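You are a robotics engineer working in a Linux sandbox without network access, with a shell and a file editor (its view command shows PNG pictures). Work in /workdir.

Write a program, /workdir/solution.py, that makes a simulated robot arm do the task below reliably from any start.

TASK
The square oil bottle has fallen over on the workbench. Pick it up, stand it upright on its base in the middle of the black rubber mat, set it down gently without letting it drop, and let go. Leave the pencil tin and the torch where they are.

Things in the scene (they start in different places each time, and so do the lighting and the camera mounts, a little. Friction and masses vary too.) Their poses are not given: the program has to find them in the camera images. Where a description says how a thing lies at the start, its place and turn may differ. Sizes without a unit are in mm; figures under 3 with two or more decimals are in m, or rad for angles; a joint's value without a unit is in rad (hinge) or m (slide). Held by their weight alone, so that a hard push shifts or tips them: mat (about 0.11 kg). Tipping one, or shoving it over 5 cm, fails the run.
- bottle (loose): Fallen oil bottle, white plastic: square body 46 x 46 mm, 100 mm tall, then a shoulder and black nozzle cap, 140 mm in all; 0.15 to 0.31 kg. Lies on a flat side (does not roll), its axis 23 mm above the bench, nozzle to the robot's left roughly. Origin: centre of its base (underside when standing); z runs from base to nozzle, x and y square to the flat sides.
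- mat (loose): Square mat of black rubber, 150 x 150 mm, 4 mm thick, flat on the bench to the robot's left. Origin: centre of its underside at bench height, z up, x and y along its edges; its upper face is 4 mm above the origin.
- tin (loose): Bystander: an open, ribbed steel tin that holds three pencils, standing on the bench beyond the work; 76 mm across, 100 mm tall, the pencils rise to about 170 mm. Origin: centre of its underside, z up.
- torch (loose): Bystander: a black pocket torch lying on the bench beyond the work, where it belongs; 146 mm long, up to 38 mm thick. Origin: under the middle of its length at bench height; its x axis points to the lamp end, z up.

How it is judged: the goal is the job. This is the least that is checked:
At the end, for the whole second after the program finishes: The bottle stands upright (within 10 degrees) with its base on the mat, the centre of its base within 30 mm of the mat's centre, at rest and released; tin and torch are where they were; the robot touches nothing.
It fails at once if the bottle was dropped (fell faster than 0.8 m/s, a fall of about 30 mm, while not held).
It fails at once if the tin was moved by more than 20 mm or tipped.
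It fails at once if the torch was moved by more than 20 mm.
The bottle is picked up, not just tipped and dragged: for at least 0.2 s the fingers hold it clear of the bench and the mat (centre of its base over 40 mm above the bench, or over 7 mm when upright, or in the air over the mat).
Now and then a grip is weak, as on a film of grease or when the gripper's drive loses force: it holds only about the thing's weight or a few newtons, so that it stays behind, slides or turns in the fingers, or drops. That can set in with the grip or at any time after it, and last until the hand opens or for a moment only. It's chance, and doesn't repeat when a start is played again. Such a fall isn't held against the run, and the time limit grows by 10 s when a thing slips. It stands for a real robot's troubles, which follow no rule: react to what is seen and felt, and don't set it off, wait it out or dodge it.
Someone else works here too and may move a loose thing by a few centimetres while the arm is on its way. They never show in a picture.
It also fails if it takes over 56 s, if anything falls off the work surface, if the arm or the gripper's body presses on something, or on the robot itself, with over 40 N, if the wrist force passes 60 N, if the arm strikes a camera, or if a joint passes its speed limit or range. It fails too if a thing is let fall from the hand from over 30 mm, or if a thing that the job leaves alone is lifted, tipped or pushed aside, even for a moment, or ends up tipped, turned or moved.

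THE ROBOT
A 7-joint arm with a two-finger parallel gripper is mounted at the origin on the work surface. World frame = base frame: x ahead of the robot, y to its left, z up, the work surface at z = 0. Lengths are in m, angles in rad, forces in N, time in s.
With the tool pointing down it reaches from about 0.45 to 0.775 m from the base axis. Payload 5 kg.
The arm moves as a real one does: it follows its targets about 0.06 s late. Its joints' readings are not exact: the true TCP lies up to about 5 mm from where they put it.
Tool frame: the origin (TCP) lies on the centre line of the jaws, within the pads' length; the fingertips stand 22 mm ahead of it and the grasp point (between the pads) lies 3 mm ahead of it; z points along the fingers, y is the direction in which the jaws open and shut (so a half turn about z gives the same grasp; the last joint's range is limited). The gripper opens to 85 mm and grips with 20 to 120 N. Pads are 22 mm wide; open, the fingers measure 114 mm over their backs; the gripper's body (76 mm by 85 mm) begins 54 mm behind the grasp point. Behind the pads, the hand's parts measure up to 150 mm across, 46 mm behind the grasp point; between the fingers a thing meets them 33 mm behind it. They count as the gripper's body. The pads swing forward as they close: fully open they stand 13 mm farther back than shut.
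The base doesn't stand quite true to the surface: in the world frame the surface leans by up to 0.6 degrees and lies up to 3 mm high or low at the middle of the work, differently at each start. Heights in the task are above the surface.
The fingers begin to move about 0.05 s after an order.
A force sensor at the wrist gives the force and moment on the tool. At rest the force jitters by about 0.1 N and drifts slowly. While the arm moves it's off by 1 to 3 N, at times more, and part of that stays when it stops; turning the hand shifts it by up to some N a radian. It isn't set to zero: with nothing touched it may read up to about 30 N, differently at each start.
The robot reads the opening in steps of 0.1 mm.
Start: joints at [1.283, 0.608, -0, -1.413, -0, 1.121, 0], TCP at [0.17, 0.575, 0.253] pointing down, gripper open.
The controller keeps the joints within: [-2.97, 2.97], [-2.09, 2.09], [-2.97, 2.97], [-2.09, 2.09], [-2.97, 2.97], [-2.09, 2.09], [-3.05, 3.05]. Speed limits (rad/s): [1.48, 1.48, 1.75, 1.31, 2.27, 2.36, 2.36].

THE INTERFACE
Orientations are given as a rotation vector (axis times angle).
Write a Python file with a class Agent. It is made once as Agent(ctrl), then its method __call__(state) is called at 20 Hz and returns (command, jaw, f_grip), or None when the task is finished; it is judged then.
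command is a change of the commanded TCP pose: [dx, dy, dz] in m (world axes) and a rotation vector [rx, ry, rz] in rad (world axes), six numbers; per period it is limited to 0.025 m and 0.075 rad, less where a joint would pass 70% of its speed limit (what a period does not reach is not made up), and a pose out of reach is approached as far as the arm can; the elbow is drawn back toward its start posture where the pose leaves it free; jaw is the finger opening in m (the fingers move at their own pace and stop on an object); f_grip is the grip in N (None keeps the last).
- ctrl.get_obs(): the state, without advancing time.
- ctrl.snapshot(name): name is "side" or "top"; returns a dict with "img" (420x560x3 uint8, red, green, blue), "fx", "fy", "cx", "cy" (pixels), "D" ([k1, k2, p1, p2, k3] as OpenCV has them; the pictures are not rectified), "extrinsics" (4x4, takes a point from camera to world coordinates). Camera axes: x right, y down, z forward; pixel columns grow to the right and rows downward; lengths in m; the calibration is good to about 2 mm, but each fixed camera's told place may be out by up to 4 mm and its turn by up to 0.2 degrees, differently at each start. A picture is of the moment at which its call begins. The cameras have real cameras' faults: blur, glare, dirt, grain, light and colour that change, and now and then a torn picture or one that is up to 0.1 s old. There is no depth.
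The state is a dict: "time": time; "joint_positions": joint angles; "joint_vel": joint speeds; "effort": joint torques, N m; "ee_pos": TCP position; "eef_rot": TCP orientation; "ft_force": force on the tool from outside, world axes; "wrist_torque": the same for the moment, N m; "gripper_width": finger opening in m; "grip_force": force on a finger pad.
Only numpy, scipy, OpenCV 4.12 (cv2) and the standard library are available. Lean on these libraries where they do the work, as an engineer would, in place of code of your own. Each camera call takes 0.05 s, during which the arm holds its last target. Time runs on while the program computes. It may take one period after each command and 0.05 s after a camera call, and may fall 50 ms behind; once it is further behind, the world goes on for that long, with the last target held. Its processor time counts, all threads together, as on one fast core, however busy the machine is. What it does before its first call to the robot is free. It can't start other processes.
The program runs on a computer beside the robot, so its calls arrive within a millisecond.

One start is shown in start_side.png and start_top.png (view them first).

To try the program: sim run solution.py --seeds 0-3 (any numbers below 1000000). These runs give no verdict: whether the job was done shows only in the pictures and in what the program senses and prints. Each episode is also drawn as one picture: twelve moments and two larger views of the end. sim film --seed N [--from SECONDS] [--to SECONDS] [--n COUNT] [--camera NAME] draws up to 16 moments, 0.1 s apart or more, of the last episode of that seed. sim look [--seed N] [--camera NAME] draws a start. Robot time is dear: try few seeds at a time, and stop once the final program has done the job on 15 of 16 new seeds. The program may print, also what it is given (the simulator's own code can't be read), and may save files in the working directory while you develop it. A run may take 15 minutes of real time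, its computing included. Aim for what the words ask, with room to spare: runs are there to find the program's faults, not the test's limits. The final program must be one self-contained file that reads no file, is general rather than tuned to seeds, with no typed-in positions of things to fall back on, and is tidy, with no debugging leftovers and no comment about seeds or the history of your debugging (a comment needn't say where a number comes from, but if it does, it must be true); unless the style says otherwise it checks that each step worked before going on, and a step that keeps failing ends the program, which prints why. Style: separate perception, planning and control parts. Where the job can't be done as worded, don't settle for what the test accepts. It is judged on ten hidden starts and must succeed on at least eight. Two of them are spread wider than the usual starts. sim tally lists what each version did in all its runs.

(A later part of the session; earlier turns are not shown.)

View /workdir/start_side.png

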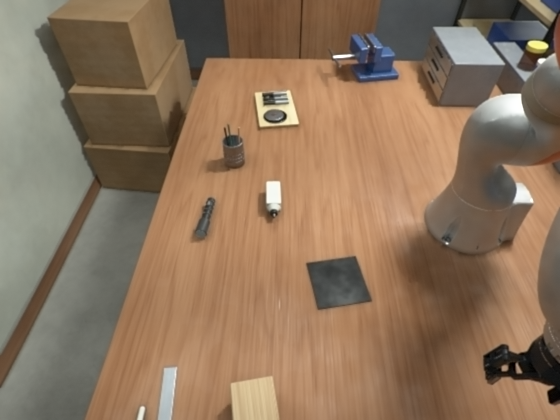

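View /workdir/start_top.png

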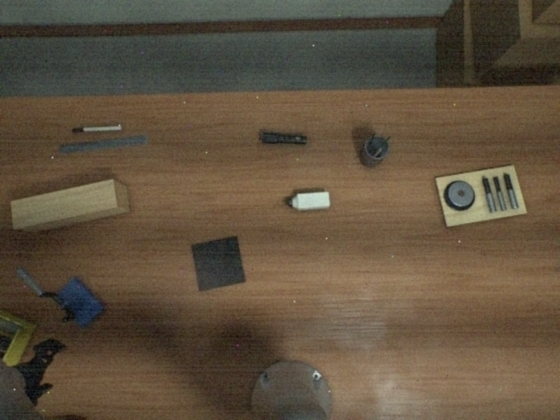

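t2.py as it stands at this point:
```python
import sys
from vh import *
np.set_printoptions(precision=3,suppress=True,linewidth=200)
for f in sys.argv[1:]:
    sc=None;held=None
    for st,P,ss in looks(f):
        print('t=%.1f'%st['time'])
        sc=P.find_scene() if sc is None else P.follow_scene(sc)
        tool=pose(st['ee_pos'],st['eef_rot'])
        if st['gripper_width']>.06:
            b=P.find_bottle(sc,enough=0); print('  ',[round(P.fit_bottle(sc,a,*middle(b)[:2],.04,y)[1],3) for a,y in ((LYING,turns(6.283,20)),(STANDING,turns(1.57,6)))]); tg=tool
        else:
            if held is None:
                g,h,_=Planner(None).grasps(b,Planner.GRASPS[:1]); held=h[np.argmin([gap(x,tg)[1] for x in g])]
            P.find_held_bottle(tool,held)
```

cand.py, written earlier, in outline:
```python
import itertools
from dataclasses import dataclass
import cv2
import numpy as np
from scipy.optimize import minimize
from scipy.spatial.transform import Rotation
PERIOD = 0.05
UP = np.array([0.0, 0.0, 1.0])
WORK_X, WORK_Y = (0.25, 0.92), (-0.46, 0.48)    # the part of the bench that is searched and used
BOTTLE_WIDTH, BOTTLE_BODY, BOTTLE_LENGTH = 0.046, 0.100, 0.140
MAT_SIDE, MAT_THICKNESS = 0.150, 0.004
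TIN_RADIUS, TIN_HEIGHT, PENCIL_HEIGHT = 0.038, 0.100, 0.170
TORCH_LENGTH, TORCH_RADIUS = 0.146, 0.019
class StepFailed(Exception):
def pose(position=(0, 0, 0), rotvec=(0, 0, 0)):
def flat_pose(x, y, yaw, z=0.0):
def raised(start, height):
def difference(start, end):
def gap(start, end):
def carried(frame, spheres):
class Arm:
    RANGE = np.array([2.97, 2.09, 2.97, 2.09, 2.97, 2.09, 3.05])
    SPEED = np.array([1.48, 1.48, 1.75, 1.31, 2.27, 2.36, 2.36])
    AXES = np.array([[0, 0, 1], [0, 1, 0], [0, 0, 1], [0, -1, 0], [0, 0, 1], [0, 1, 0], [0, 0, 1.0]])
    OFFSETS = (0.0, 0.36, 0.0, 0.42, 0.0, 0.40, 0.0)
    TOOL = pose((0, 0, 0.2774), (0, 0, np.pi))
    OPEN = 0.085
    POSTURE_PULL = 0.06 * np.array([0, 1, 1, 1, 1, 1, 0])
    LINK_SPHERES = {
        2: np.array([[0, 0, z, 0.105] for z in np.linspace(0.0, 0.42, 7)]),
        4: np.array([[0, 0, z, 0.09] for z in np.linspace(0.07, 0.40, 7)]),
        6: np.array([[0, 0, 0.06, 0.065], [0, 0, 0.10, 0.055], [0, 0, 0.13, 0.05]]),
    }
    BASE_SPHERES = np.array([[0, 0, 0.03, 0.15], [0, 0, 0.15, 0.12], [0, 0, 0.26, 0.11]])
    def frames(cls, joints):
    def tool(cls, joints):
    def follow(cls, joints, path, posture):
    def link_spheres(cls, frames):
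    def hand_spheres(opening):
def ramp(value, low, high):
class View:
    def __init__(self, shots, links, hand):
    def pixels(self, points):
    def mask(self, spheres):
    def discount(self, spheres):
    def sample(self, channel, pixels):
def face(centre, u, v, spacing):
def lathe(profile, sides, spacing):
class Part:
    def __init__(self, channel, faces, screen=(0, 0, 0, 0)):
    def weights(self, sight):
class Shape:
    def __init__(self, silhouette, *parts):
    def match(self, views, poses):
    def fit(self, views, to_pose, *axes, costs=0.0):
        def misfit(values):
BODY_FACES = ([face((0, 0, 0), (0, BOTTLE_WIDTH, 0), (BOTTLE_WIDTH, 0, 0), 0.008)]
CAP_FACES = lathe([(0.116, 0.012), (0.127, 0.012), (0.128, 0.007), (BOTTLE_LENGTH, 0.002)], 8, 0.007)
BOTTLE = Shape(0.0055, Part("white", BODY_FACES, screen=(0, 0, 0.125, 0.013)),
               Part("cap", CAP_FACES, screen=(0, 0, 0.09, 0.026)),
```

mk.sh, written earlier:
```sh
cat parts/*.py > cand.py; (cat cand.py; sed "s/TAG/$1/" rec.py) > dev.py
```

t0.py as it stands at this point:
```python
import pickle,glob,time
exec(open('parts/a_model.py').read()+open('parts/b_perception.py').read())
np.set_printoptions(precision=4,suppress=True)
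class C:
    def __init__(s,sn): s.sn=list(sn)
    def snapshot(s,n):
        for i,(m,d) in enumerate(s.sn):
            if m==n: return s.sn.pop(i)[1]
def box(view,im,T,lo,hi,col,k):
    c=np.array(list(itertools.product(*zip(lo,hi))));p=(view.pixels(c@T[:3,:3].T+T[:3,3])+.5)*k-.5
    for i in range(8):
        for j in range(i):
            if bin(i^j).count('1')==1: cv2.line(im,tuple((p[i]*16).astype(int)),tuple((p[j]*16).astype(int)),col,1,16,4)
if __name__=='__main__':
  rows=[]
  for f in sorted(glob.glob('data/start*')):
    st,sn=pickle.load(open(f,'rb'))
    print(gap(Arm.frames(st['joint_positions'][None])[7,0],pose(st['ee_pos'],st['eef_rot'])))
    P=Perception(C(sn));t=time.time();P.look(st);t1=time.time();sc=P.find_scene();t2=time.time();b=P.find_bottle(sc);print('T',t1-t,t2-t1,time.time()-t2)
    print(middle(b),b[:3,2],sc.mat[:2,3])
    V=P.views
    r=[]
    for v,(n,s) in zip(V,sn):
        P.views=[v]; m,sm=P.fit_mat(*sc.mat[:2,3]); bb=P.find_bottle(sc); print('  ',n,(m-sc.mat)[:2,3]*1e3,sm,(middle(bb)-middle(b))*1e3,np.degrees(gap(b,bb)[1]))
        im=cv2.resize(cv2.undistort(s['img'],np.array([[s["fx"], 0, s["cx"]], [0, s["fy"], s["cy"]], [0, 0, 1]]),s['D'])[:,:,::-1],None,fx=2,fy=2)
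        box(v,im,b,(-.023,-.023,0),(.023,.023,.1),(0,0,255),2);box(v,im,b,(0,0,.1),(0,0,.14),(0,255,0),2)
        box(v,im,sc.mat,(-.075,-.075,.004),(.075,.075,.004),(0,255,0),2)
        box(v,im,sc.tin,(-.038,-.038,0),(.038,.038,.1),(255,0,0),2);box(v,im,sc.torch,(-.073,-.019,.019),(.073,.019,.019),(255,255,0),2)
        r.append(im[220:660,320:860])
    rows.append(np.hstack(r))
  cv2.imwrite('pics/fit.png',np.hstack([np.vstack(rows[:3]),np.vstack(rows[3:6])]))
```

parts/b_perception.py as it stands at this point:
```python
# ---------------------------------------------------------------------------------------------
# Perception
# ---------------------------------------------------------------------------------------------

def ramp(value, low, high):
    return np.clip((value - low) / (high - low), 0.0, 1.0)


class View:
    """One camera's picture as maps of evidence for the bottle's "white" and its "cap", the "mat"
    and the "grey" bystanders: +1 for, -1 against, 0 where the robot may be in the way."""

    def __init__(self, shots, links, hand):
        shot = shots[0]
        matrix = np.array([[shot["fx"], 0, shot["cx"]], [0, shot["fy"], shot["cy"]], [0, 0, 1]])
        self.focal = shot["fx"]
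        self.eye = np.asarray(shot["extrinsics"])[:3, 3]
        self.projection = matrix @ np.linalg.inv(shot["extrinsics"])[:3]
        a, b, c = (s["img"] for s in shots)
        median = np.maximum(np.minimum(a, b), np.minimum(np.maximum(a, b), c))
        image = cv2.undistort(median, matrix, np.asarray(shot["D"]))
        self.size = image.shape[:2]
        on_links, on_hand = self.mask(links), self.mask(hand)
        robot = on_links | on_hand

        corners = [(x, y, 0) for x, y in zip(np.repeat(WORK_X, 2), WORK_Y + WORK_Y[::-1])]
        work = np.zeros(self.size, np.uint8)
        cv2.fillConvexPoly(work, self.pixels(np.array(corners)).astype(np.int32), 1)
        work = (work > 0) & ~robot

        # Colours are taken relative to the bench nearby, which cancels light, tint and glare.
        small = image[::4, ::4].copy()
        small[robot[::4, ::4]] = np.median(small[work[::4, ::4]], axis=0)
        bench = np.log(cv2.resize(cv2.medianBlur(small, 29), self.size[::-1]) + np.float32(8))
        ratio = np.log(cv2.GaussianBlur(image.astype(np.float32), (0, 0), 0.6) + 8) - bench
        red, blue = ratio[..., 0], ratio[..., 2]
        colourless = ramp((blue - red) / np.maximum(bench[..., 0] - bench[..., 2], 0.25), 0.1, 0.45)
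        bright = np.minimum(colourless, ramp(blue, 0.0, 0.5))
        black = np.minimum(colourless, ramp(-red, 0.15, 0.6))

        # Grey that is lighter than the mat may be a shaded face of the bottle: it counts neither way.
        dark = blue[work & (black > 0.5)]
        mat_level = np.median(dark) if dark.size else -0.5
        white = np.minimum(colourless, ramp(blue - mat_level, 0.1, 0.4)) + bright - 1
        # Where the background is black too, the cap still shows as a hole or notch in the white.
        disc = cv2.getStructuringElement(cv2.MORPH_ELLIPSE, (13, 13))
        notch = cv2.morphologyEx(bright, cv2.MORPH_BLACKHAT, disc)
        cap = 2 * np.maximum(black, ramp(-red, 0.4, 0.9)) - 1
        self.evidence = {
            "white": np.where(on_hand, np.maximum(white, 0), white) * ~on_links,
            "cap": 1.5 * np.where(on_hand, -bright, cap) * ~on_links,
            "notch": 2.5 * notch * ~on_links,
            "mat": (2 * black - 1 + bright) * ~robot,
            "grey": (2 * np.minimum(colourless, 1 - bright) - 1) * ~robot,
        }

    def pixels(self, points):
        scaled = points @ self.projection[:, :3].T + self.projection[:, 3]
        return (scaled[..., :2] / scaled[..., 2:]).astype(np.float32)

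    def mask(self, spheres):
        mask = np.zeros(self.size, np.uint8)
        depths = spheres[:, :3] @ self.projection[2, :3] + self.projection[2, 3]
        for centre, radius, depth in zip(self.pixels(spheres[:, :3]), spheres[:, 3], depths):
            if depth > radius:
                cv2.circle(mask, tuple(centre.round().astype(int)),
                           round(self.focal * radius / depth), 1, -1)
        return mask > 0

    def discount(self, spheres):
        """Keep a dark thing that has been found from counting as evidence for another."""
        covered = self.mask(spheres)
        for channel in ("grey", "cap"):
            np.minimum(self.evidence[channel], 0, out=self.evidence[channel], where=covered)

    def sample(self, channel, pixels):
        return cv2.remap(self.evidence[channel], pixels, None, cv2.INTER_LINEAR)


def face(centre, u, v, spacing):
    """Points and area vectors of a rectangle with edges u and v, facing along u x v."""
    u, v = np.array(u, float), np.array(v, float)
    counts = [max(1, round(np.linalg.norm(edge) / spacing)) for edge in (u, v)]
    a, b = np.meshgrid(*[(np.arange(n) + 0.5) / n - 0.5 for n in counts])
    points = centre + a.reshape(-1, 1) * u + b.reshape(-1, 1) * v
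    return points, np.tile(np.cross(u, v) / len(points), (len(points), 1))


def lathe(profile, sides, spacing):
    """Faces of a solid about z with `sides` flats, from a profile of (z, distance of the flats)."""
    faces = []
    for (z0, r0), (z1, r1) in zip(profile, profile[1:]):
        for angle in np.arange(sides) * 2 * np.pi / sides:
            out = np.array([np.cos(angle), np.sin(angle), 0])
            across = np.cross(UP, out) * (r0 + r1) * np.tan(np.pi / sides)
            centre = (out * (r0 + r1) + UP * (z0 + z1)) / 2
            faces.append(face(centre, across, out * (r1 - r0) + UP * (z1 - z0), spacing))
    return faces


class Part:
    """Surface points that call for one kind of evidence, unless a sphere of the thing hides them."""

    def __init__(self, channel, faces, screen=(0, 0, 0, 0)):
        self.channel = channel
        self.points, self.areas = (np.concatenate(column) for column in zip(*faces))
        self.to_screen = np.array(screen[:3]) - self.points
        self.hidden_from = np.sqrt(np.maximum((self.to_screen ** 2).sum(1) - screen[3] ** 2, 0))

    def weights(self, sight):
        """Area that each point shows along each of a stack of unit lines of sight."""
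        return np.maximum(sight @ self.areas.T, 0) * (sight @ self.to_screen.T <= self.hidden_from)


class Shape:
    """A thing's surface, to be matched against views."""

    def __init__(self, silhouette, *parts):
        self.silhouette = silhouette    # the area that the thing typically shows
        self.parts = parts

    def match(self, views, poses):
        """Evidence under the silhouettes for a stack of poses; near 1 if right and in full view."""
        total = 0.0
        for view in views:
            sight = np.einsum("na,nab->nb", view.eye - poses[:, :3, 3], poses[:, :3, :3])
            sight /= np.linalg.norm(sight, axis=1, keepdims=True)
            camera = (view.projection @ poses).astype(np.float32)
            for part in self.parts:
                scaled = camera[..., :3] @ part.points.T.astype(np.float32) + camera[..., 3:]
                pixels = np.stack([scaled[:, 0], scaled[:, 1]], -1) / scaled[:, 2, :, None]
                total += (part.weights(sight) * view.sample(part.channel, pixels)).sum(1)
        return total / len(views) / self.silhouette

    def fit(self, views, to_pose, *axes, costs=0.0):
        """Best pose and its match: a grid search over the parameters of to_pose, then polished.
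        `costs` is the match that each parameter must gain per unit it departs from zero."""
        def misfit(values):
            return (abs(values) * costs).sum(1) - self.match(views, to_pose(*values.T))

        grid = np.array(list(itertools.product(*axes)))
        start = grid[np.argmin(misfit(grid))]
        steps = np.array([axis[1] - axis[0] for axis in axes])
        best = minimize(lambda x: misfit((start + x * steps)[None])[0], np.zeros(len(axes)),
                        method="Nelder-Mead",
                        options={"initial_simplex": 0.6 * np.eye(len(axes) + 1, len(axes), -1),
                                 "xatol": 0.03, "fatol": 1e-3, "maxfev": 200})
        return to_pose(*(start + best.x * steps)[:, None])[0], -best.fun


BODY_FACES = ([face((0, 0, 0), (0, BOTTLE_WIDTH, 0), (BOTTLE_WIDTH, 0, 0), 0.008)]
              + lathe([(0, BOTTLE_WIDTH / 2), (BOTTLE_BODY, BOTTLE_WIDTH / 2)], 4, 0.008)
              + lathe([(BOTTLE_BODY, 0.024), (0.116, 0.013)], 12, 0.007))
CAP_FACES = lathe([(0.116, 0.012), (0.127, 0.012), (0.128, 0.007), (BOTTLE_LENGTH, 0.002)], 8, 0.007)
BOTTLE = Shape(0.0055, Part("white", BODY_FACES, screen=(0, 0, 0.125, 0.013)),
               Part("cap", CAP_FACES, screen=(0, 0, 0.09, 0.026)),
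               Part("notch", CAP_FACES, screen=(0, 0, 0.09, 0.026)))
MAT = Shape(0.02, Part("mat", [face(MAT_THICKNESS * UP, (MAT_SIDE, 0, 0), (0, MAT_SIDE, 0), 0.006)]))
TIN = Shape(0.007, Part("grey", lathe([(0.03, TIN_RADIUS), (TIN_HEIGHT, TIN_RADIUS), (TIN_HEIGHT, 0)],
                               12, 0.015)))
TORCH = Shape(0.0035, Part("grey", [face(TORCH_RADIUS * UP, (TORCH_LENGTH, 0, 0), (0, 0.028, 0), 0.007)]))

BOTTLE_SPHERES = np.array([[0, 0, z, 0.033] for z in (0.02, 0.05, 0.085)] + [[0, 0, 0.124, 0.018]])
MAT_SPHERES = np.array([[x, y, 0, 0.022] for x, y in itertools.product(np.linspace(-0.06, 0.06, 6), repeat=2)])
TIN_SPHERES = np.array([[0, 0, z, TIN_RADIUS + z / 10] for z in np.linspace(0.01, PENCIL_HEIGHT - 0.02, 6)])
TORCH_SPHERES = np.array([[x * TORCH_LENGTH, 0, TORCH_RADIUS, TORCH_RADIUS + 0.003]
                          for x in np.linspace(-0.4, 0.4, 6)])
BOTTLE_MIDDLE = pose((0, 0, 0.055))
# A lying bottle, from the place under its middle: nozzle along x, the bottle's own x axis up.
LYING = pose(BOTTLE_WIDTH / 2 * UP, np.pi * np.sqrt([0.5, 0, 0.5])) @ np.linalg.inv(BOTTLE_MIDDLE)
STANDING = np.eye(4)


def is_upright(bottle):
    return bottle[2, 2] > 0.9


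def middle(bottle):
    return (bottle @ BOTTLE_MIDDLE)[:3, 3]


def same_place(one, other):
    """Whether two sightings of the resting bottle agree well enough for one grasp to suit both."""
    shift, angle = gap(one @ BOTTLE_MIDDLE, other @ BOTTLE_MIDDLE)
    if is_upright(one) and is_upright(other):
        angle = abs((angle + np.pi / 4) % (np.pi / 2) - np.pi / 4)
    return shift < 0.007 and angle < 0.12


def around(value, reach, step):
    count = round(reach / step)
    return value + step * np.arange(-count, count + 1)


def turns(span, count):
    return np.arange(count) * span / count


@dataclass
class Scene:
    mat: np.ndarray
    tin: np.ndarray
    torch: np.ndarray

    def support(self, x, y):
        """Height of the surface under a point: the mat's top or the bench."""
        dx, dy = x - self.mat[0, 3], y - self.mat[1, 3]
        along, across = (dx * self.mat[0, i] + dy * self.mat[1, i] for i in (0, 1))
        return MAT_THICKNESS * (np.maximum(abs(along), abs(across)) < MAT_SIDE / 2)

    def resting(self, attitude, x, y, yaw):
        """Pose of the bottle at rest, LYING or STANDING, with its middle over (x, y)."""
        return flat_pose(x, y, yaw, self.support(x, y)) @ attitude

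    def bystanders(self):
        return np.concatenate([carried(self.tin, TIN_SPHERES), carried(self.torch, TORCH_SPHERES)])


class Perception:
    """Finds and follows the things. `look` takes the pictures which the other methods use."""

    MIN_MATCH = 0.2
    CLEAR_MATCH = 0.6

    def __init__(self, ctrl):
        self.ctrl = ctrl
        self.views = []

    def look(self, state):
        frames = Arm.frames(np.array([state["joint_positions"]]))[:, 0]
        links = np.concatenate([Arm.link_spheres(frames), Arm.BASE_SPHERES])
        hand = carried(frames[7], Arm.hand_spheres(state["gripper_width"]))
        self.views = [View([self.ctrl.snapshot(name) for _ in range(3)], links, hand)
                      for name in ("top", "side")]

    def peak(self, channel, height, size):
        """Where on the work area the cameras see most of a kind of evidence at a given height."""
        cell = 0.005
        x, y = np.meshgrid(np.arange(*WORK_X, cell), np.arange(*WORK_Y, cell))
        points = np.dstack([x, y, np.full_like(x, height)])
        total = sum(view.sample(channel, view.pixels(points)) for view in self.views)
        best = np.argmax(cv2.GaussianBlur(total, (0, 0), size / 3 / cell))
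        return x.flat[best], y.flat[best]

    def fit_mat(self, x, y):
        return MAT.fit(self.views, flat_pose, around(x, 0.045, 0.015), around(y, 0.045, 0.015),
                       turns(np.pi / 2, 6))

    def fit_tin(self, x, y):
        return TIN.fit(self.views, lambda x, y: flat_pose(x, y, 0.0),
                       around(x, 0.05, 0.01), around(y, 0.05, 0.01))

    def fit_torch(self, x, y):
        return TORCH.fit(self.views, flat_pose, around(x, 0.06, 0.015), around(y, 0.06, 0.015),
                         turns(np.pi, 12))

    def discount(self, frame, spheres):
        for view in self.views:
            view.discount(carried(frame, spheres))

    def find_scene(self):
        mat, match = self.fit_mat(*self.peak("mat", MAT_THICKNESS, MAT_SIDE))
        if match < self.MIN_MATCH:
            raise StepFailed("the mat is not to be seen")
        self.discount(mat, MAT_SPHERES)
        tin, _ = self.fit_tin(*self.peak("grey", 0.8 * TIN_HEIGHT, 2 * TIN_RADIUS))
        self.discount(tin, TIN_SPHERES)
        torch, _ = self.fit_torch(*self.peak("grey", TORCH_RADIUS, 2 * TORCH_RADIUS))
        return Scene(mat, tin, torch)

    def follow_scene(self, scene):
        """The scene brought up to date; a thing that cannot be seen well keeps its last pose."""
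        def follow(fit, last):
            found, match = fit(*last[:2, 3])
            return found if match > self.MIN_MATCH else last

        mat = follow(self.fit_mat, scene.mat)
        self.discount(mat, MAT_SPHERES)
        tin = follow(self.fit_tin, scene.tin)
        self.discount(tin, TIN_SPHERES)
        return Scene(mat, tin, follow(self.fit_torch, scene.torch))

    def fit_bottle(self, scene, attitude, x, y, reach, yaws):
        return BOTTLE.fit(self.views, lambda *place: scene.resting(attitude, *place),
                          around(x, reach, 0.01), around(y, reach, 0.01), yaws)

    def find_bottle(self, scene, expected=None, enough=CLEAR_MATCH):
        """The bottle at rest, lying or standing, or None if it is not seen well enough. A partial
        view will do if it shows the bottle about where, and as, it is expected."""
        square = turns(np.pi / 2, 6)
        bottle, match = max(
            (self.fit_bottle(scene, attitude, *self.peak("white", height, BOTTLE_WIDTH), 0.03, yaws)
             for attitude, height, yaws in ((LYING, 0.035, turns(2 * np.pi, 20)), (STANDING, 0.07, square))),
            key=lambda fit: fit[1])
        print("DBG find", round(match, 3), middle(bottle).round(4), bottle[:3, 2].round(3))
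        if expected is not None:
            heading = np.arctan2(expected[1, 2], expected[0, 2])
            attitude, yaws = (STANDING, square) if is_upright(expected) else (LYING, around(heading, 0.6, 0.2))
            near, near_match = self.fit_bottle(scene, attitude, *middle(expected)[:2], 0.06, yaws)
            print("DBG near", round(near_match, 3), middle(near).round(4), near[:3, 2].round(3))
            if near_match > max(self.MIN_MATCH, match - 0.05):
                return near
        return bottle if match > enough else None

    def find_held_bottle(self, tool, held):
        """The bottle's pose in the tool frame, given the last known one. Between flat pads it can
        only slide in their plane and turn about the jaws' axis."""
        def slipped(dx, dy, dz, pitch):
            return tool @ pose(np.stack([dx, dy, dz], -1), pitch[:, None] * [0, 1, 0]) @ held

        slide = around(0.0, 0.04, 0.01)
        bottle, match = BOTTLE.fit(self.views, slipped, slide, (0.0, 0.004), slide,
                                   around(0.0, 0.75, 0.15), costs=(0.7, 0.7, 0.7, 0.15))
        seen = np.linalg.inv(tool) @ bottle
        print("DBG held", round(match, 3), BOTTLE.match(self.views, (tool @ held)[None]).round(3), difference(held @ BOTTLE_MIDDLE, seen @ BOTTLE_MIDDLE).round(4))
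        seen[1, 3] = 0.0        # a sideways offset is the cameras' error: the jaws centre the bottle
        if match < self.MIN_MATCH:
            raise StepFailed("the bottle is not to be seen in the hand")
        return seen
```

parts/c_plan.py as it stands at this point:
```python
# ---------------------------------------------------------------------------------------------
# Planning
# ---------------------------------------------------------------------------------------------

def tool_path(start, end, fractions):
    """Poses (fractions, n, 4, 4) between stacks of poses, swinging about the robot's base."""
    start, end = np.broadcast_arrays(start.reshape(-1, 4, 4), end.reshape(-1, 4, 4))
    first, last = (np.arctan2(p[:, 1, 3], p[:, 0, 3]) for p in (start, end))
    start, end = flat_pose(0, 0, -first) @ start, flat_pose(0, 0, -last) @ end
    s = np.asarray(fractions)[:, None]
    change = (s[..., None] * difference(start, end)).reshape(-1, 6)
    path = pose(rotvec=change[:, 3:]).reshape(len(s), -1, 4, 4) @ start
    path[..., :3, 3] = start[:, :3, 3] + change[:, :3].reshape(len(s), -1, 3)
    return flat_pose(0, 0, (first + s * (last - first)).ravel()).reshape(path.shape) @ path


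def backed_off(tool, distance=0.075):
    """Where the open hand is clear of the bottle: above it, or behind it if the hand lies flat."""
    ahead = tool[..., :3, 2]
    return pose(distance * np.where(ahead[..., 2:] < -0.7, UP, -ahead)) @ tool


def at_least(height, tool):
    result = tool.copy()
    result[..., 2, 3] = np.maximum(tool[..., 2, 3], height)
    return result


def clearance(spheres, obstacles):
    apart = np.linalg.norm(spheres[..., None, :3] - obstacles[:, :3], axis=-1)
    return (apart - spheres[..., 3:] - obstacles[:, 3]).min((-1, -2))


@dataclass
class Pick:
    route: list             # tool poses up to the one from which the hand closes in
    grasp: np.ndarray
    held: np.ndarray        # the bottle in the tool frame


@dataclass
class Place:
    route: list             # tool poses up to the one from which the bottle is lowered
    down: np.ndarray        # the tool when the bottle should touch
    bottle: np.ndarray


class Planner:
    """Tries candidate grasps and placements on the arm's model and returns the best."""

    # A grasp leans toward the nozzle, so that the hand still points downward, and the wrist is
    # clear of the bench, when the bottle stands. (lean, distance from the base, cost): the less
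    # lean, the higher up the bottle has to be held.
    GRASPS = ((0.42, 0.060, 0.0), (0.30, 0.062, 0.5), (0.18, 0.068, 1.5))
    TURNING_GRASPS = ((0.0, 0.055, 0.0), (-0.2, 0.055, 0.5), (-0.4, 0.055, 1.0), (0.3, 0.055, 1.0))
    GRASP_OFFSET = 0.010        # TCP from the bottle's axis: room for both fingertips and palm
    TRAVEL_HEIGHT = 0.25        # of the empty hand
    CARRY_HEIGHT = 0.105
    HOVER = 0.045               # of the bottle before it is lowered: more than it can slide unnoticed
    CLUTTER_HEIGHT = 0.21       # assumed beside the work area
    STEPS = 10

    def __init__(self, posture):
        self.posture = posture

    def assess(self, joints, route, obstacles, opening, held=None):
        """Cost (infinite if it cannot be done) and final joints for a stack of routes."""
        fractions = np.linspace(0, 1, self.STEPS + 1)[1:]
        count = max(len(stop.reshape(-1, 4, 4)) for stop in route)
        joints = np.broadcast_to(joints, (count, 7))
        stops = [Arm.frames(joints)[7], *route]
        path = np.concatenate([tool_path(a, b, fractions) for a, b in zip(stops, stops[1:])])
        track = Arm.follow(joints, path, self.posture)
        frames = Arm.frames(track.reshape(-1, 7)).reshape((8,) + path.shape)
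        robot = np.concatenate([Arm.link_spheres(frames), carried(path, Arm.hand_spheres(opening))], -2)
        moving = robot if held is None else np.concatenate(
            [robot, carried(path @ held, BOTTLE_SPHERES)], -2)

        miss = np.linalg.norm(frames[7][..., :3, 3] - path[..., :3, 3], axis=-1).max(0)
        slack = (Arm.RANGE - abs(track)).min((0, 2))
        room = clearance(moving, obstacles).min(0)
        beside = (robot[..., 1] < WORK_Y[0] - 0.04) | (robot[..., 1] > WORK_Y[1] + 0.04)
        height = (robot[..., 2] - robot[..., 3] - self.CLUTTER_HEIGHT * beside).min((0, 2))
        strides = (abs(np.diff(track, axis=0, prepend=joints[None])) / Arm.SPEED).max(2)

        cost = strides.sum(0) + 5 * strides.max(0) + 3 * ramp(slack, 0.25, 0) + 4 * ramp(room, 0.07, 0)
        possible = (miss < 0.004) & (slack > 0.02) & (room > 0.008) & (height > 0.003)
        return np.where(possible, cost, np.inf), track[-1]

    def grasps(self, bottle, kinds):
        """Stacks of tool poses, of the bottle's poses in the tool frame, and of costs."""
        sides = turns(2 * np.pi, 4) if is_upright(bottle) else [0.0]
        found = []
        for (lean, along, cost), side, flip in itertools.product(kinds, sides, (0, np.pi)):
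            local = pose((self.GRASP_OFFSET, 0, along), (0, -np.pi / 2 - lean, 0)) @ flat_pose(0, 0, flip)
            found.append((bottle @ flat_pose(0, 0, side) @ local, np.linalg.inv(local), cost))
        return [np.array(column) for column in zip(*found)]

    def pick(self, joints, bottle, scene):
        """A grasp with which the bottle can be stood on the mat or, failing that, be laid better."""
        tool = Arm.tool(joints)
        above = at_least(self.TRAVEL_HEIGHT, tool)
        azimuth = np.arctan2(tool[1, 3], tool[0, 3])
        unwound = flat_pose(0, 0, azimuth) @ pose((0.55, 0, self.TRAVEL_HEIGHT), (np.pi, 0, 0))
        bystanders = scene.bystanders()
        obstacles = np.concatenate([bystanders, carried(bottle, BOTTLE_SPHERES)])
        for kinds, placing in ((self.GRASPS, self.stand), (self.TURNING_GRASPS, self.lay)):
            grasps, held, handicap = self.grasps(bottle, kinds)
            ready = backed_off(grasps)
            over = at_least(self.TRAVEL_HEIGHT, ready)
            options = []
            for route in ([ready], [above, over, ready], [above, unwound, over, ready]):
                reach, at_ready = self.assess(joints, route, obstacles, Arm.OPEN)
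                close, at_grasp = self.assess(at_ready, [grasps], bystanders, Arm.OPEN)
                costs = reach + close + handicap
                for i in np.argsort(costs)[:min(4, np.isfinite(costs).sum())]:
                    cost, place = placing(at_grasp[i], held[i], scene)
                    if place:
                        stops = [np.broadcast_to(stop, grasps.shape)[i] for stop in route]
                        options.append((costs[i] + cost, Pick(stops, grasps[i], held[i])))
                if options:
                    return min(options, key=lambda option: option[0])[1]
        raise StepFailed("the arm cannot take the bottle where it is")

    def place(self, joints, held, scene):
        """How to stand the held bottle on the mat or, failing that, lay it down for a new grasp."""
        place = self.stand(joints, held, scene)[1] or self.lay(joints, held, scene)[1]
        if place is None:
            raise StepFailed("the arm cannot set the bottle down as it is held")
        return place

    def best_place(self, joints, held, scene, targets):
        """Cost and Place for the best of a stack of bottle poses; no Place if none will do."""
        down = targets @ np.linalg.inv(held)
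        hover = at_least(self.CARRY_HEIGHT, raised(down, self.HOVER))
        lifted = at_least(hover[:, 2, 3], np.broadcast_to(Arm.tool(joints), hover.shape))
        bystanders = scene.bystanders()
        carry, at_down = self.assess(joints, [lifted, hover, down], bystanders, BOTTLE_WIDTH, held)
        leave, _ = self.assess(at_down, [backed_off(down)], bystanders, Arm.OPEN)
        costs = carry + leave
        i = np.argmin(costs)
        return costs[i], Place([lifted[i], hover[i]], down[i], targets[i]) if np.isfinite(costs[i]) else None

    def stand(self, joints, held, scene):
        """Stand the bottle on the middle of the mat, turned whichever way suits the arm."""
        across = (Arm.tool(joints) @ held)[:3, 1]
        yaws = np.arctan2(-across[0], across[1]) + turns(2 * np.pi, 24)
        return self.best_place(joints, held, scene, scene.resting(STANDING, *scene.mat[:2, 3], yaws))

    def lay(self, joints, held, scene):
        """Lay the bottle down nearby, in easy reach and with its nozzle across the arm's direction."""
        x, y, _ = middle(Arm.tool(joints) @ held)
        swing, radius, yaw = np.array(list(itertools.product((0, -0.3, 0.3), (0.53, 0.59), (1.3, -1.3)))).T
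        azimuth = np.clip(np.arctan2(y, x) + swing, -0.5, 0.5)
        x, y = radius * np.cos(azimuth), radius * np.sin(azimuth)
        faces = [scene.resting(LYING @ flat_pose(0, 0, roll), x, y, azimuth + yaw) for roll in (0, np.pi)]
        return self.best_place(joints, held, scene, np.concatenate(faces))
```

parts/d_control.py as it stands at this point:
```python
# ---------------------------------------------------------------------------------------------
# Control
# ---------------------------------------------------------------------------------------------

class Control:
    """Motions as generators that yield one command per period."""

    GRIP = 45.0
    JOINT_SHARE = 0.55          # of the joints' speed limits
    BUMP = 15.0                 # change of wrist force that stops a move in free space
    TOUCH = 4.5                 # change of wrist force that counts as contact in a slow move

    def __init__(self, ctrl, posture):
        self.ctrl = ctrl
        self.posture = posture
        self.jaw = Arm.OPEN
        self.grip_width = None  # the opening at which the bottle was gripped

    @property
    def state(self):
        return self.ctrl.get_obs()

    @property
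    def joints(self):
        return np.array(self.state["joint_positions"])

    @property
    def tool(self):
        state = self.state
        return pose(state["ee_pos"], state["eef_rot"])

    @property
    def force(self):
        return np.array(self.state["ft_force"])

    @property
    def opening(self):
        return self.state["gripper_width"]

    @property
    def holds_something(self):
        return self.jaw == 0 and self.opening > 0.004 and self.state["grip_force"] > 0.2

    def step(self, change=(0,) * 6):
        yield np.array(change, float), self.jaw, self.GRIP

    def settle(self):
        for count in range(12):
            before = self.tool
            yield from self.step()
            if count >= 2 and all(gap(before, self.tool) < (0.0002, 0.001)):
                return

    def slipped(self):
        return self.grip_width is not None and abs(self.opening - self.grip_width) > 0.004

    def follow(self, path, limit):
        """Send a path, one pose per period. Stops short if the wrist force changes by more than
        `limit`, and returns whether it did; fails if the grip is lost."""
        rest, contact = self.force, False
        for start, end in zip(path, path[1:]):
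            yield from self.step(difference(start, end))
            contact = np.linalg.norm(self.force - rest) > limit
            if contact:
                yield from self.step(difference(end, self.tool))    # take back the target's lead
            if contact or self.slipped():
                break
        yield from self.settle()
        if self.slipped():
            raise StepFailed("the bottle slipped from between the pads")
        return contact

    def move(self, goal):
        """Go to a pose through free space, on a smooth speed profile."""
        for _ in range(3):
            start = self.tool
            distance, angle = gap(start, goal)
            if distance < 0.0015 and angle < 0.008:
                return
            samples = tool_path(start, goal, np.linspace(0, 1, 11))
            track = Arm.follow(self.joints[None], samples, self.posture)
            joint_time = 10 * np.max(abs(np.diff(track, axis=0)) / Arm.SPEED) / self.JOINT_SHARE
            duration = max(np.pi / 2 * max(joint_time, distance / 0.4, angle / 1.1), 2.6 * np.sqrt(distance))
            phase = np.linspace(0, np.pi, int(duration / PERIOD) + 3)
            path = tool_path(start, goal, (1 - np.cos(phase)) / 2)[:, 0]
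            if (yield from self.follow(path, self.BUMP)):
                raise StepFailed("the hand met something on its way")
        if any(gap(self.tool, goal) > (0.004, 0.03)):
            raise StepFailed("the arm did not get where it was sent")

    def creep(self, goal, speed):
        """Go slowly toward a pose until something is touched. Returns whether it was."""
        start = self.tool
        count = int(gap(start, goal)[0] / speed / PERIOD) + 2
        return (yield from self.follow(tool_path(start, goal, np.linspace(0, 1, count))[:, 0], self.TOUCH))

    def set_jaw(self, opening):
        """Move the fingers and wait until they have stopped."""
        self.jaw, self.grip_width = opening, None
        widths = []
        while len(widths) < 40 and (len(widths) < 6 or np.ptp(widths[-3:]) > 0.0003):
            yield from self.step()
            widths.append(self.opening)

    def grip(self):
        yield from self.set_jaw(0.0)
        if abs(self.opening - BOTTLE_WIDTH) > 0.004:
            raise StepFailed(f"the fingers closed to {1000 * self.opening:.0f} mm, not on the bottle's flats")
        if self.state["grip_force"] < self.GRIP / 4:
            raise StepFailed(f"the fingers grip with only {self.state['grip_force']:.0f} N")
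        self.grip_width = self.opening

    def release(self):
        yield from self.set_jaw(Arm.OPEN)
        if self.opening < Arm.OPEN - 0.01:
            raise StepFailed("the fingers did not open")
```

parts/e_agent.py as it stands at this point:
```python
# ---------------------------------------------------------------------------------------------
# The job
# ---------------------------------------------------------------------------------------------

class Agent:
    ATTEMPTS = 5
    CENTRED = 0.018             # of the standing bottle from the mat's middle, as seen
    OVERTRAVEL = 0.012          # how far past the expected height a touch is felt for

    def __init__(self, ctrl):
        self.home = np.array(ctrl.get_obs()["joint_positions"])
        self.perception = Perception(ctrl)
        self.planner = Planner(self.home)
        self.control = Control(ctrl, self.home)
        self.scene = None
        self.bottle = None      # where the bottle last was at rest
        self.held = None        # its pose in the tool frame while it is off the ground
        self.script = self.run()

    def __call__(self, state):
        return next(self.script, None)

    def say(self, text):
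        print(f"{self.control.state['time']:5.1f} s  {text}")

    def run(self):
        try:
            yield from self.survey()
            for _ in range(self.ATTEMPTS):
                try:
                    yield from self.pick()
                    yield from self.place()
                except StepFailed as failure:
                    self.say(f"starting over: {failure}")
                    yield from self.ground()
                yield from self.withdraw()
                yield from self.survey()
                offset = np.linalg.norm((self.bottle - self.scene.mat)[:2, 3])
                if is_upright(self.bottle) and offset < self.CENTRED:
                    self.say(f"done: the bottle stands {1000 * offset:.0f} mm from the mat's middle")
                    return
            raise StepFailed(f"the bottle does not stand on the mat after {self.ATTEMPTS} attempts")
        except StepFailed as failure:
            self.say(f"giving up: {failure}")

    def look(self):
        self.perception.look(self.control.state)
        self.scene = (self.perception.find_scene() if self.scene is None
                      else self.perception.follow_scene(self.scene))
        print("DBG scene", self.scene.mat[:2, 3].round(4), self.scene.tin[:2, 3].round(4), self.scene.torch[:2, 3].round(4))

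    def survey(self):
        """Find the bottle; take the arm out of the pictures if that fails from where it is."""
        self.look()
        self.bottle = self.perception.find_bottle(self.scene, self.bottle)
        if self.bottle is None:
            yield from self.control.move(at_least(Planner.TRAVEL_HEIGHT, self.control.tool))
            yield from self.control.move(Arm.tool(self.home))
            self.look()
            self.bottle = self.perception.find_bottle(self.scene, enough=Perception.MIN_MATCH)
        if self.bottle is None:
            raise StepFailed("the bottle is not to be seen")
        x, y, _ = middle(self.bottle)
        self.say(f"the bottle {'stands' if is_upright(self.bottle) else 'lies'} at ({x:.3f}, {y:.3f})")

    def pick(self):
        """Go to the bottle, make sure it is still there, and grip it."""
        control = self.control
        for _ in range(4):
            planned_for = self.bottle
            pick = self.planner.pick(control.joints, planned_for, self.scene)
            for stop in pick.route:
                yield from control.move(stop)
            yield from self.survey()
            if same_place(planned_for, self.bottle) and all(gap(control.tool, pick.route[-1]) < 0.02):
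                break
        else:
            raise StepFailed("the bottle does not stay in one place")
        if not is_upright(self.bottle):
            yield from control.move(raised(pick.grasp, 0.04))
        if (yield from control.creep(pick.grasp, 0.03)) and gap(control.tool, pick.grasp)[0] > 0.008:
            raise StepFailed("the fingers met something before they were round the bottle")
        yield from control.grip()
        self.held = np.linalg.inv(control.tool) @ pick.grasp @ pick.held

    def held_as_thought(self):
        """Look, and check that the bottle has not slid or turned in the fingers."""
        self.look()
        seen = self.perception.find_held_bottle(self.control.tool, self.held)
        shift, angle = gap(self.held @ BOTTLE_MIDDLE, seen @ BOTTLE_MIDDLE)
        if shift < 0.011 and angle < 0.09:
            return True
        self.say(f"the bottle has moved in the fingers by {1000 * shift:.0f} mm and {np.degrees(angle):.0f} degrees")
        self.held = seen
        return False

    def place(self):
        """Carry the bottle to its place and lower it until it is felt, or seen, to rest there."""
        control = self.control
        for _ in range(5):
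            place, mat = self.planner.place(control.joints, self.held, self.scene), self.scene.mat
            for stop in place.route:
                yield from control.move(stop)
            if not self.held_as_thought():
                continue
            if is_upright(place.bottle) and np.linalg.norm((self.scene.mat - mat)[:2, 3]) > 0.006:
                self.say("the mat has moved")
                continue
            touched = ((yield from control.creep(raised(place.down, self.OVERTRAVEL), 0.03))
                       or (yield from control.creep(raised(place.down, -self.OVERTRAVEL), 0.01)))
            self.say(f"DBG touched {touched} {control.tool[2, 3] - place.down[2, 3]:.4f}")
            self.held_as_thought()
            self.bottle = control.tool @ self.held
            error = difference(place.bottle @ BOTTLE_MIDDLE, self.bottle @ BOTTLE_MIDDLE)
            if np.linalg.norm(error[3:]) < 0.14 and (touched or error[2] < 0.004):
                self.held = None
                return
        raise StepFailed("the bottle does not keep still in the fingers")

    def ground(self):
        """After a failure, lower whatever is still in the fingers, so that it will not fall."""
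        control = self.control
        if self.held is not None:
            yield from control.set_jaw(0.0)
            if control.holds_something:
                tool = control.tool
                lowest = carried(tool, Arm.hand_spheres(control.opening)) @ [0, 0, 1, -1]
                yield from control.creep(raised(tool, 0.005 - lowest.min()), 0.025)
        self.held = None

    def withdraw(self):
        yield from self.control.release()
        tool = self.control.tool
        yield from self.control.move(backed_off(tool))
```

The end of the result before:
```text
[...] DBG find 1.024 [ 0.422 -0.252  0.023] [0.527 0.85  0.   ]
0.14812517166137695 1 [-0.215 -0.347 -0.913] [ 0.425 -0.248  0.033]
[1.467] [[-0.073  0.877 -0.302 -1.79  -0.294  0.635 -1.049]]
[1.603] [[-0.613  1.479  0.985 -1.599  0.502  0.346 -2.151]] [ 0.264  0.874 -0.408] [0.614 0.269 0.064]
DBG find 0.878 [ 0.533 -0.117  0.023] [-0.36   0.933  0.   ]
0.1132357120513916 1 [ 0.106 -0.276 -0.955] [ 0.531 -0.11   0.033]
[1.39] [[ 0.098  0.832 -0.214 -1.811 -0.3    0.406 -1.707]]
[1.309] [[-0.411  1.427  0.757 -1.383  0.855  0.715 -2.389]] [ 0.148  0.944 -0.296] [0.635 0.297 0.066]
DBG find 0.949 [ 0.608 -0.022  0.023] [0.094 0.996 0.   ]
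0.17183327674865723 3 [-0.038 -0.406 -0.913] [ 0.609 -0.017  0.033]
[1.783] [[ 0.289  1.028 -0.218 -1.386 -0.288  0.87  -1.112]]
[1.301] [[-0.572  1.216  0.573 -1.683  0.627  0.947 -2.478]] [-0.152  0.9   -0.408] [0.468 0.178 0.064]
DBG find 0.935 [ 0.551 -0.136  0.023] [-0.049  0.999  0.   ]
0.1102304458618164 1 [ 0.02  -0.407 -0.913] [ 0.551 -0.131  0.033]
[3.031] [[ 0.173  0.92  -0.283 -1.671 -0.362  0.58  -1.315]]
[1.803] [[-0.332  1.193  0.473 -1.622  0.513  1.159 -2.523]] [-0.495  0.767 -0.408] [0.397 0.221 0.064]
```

```bash
cd /workdir; python3 - <<'E'
p='parts/b_perception.py'; s=open(p).read()
a=s.index('    def find_held_bottle')
s=s[:a]+'''    def fit_held_bottle(self, tool, held):
        """Between flat pads the bottle can only slide in their plane and turn about the jaws' axis."""
        def slipped(dx, dy, dz, pitch):
            return tool @ pose(np.stack([dx, dy, dz], -1), pitch[:, None] * [0, 1, 0]) @ held

        slide = around(0.0, 0.04, 0.01)
        bottle, match = BOTTLE.fit(self.views, slipped, slide, (0.0, 0.004), slide,
                                   around(0.0, 0.75, 0.15), costs=(0.7, 0.7, 0.7, 0.15))
        seen = np.linalg.inv(tool) @ bottle
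        seen[1, 3] = 0.0        # a sideways offset is the cameras' error: the jaws centre the bottle
        return seen, match

    def find_held_bottle(self, tool, held):
        """The bottle's pose in the tool frame, given the last known one (which may be end for end)."""
        seen, match = self.fit_held_bottle(tool, held)
        other, other_match = self.fit_held_bottle(tool, held @ END_FOR_END)
        print("DBG held", round(match, 3), round(other_match, 3), difference(held @ BOTTLE_MIDDLE, seen @ BOTTLE_MIDDLE).round(4))
        if max(match, other_match) < self.MIN_MATCH:
            raise StepFailed("the bottle is not to be seen in the hand")
        return other if other_match > match + 0.08 else seen


'''
s=s.replace("STANDING = np.eye(4)\n","STANDING = np.eye(4)\nEND_FOR_END = BOTTLE_MIDDLE @ pose(rotvec=(0, np.pi, 0)) @ np.linalg.inv(BOTTLE_MIDDLE)\n")
s=s.replace("    torch: np.ndarray\n","    torch: np.ndarray\n    side_camera: np.ndarray\n")
s=s.replace("return Scene(mat, tin, torch)","return Scene(mat, tin, torch, self.views[1].eye)")
s=s.replace("follow(self.fit_torch, scene.torch))","follow(self.fit_torch, scene.torch), scene.side_camera)")
open(p,'w').write(s)
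p='parts/c_plan.py'; s=open(p).read()
s=s.replace('''        costs = carry + leave
''','''        sight = scene.side_camera - down[:, :3, 3]
        in_the_way = -(sight * down[:, :3, 2]).sum(1) / np.linalg.norm(sight, axis=1)
        costs = carry + leave + 4 * ramp(in_the_way, 0.2, 0.9)
''')
open(p,'w').write(s)
p='parts/d_control.py'; s=open(p).read()
a=s.index('    def creep('); b=s.index('    def set_jaw')
s=s[:a]+'''    def creep(self, goal, speed):
        """Go slowly toward a pose until something is touched. Returns whether it was. The force
        reading can jump by itself, so a touch counts only when it is felt twice at one place."""
        felt_at = None
        while True:
            start = self.tool
            count = int(gap(start, goal)[0] / speed / PERIOD) + 2
            path = tool_path(start, goal, np.linspace(0, 1, count))[:, 0]
            if not (yield from self.follow(path, self.TOUCH)):
                return False
            if felt_at is not None and gap(felt_at, self.tool)[0] < 0.002:
                return True
            felt_at, speed = self.tool, min(speed, 0.01)

'''+s[b:]
open(p,'w').write(s)
p='parts/e_agent.py'; s=open(p).read()
s=s.replace("(touched or error[2] < 0.004)","error[2] < (0.016 if touched else 0.008)")
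open(p,'w').write(s)
E
sh mk.sh b; python3 t2.py data/run_a_5.7288.pkl | grep held; cat > t4.py <<'E'
import sys,time,collections
from cand import *
np.set_printoptions(precision=3,suppress=True,linewidth=200)
q0=np.array([1.283,.6078,0,-1.4132,0,1.1206,0]);pl=Planner(q0)
rng=np.random.default_rng(int(sys.argv[1]));spread=float(sys.argv[2]);att=STANDING if len(sys.argv)>3 else LYING
cnt=collections.Counter();T=[]
pol=lambda r,a:(r*np.cos(a),r*np.sin(a))
for k in range(120):
    while 1:
        bx,by=pol(rng.uniform(.43,.68),rng.uniform(-.65,.1 if spread<1 else .6)); m=pol(rng.uniform(.43,.73),rng.uniform(.2,.62))
        tin=(rng.uniform(.72,.82),rng.uniform(-.35,.2)); to=(rng.uniform(.66,.8),rng.uniform(-.35,.2))
        d=lambda a,b:np.hypot(a[0]-b[0],a[1]-b[1])
        if d(tin,to)>.15 and d(tin,(bx,by))>.18 and d(to,(bx,by))>.14 and d(m,tin)>.17 and d(m,to)>.18: break
    sc=Scene(flat_pose(*m,rng.uniform(0,2)),flat_pose(*tin,0.),flat_pose(*to,1.57+rng.uniform(-.6,.6)),np.array([.55,.77,.92]))
    yaw=1.57+rng.uniform(-spread,spread); b=sc.resting(att,bx,by,yaw)
    t=time.time()
    try:
        pk=pl.pick(q0,b,sc); T.append(time.time()-t)
        c,q1=pl.assess(q0,pk.route+[pk.grasp],sc.bystanders(),.085)
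        p=pl.place(q1[0],pk.held,sc); r=('stand' if is_upright(p.bottle) else 'lay',round(float(np.arcsin(-pk.held[2,2])),2))
    except StepFailed as e: r=str(e)
    cnt[r]+=1
    if isinstance(r,str) or (r[0]=='lay' and spread<1): print(r,'b',np.array([bx,by,np.hypot(bx,by),yaw-np.arctan2(by,bx)]),'m',np.array([*m,np.hypot(*m)]),'tin',np.array(tin),'to',np.array(to))
print(cnt,np.mean(T),max(T))
E
export OMP_NUM_THREADS=1; python3 t4.py 0 .75 > o1 & python3 t4.py 1 3.14 > o2 & python3 t4.py 2 3.14 s > o3; wait; cat o1 o2 o3
```

```text
DBG held 0.42 0.257 [-0.    -0.     0.001 -0.     0.011  0.   ]
DBG held 0.318 0.17 [-0.    -0.     0.002  0.     0.001 -0.   ]
DBG held 0.472 0.44 [-0.001 -0.    -0.002 -0.     0.003  0.   ]
DBG held 0.474 0.439 [-0.001 -0.    -0.001  0.     0.003  0.   ]
DBG held 0.436 0.419 [-0.002 -0.    -0.003  0.     0.025  0.   ]
Traceback (most recent call last):
  File "/workdir/t4.py", line 18, in <module>
    pk=pl.pick(q0,b,sc); T.append(time.time()-t)
  File "/workdir/cand.py", line 577, in pick
    reach, at_ready = self.assess(joints, route, obstacles, Arm.OPEN)
                      ~~~~~~~~~~~^^^^^^^^^^^^^^^^^^^^^^^^^^^^^^^^^^^^
  File "/workdir/cand.py", line 536, in assess
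    path = np.concatenate([tool_path(a, b, fractions) for a, b in zip(stops, stops[1:])])
ValueError: all the input array dimensions except for the concatenation axis must match exactly, but along dimension 1, the array at index 0 has size 24 and the array at index 1 has size 1
Traceback (most recent call last):
  File "/workdir/t4.py", line 18, in <module>
    pk=pl.pick(q0,b,sc); T.append(time.time()-t)
  File "/workdir/cand.py", line 577, in pick
    reach, at_ready = self.assess(joints, route, obstacles, Arm.OPEN)
                      ~~~~~~~~~~~^^^^^^^^^^^^^^^^^^^^^^^^^^^^^^^^^^^^
  File "/workdir/cand.py", line 536, in assess
    path = np.concatenate([tool_path(a, b, fractions) for a, b in zip(stops, stops[1:])])
ValueError: all the input array dimensions except for the concatenation axis must match exactly, but along dimension 1, the array at index 0 has size 6 and the array at index 1 has size 1
Traceback (most recent call last):
  File "/workdir/t4.py", line 18, in <module>
    pk=pl.pick(q0,b,sc); T.append(time.time()-t)
  File "/workdir/cand.py", line 577, in pick
    reach, at_ready = self.assess(joints, route, obstacles, Arm.OPEN)
                      ~~~~~~~~~~~^^^^^^^^^^^^^^^^^^^^^^^^^^^^^^^^^^^^
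  File "/workdir/cand.py", line 536, in assess
    path = np.concatenate([tool_path(a, b, fractions) for a, b in zip(stops, stops[1:])])
ValueError: all the input array dimensions except for the concatenation axis must match exactly, but along dimension 1, the array at index 0 has size 6 and the array at index 1 has size 1
```

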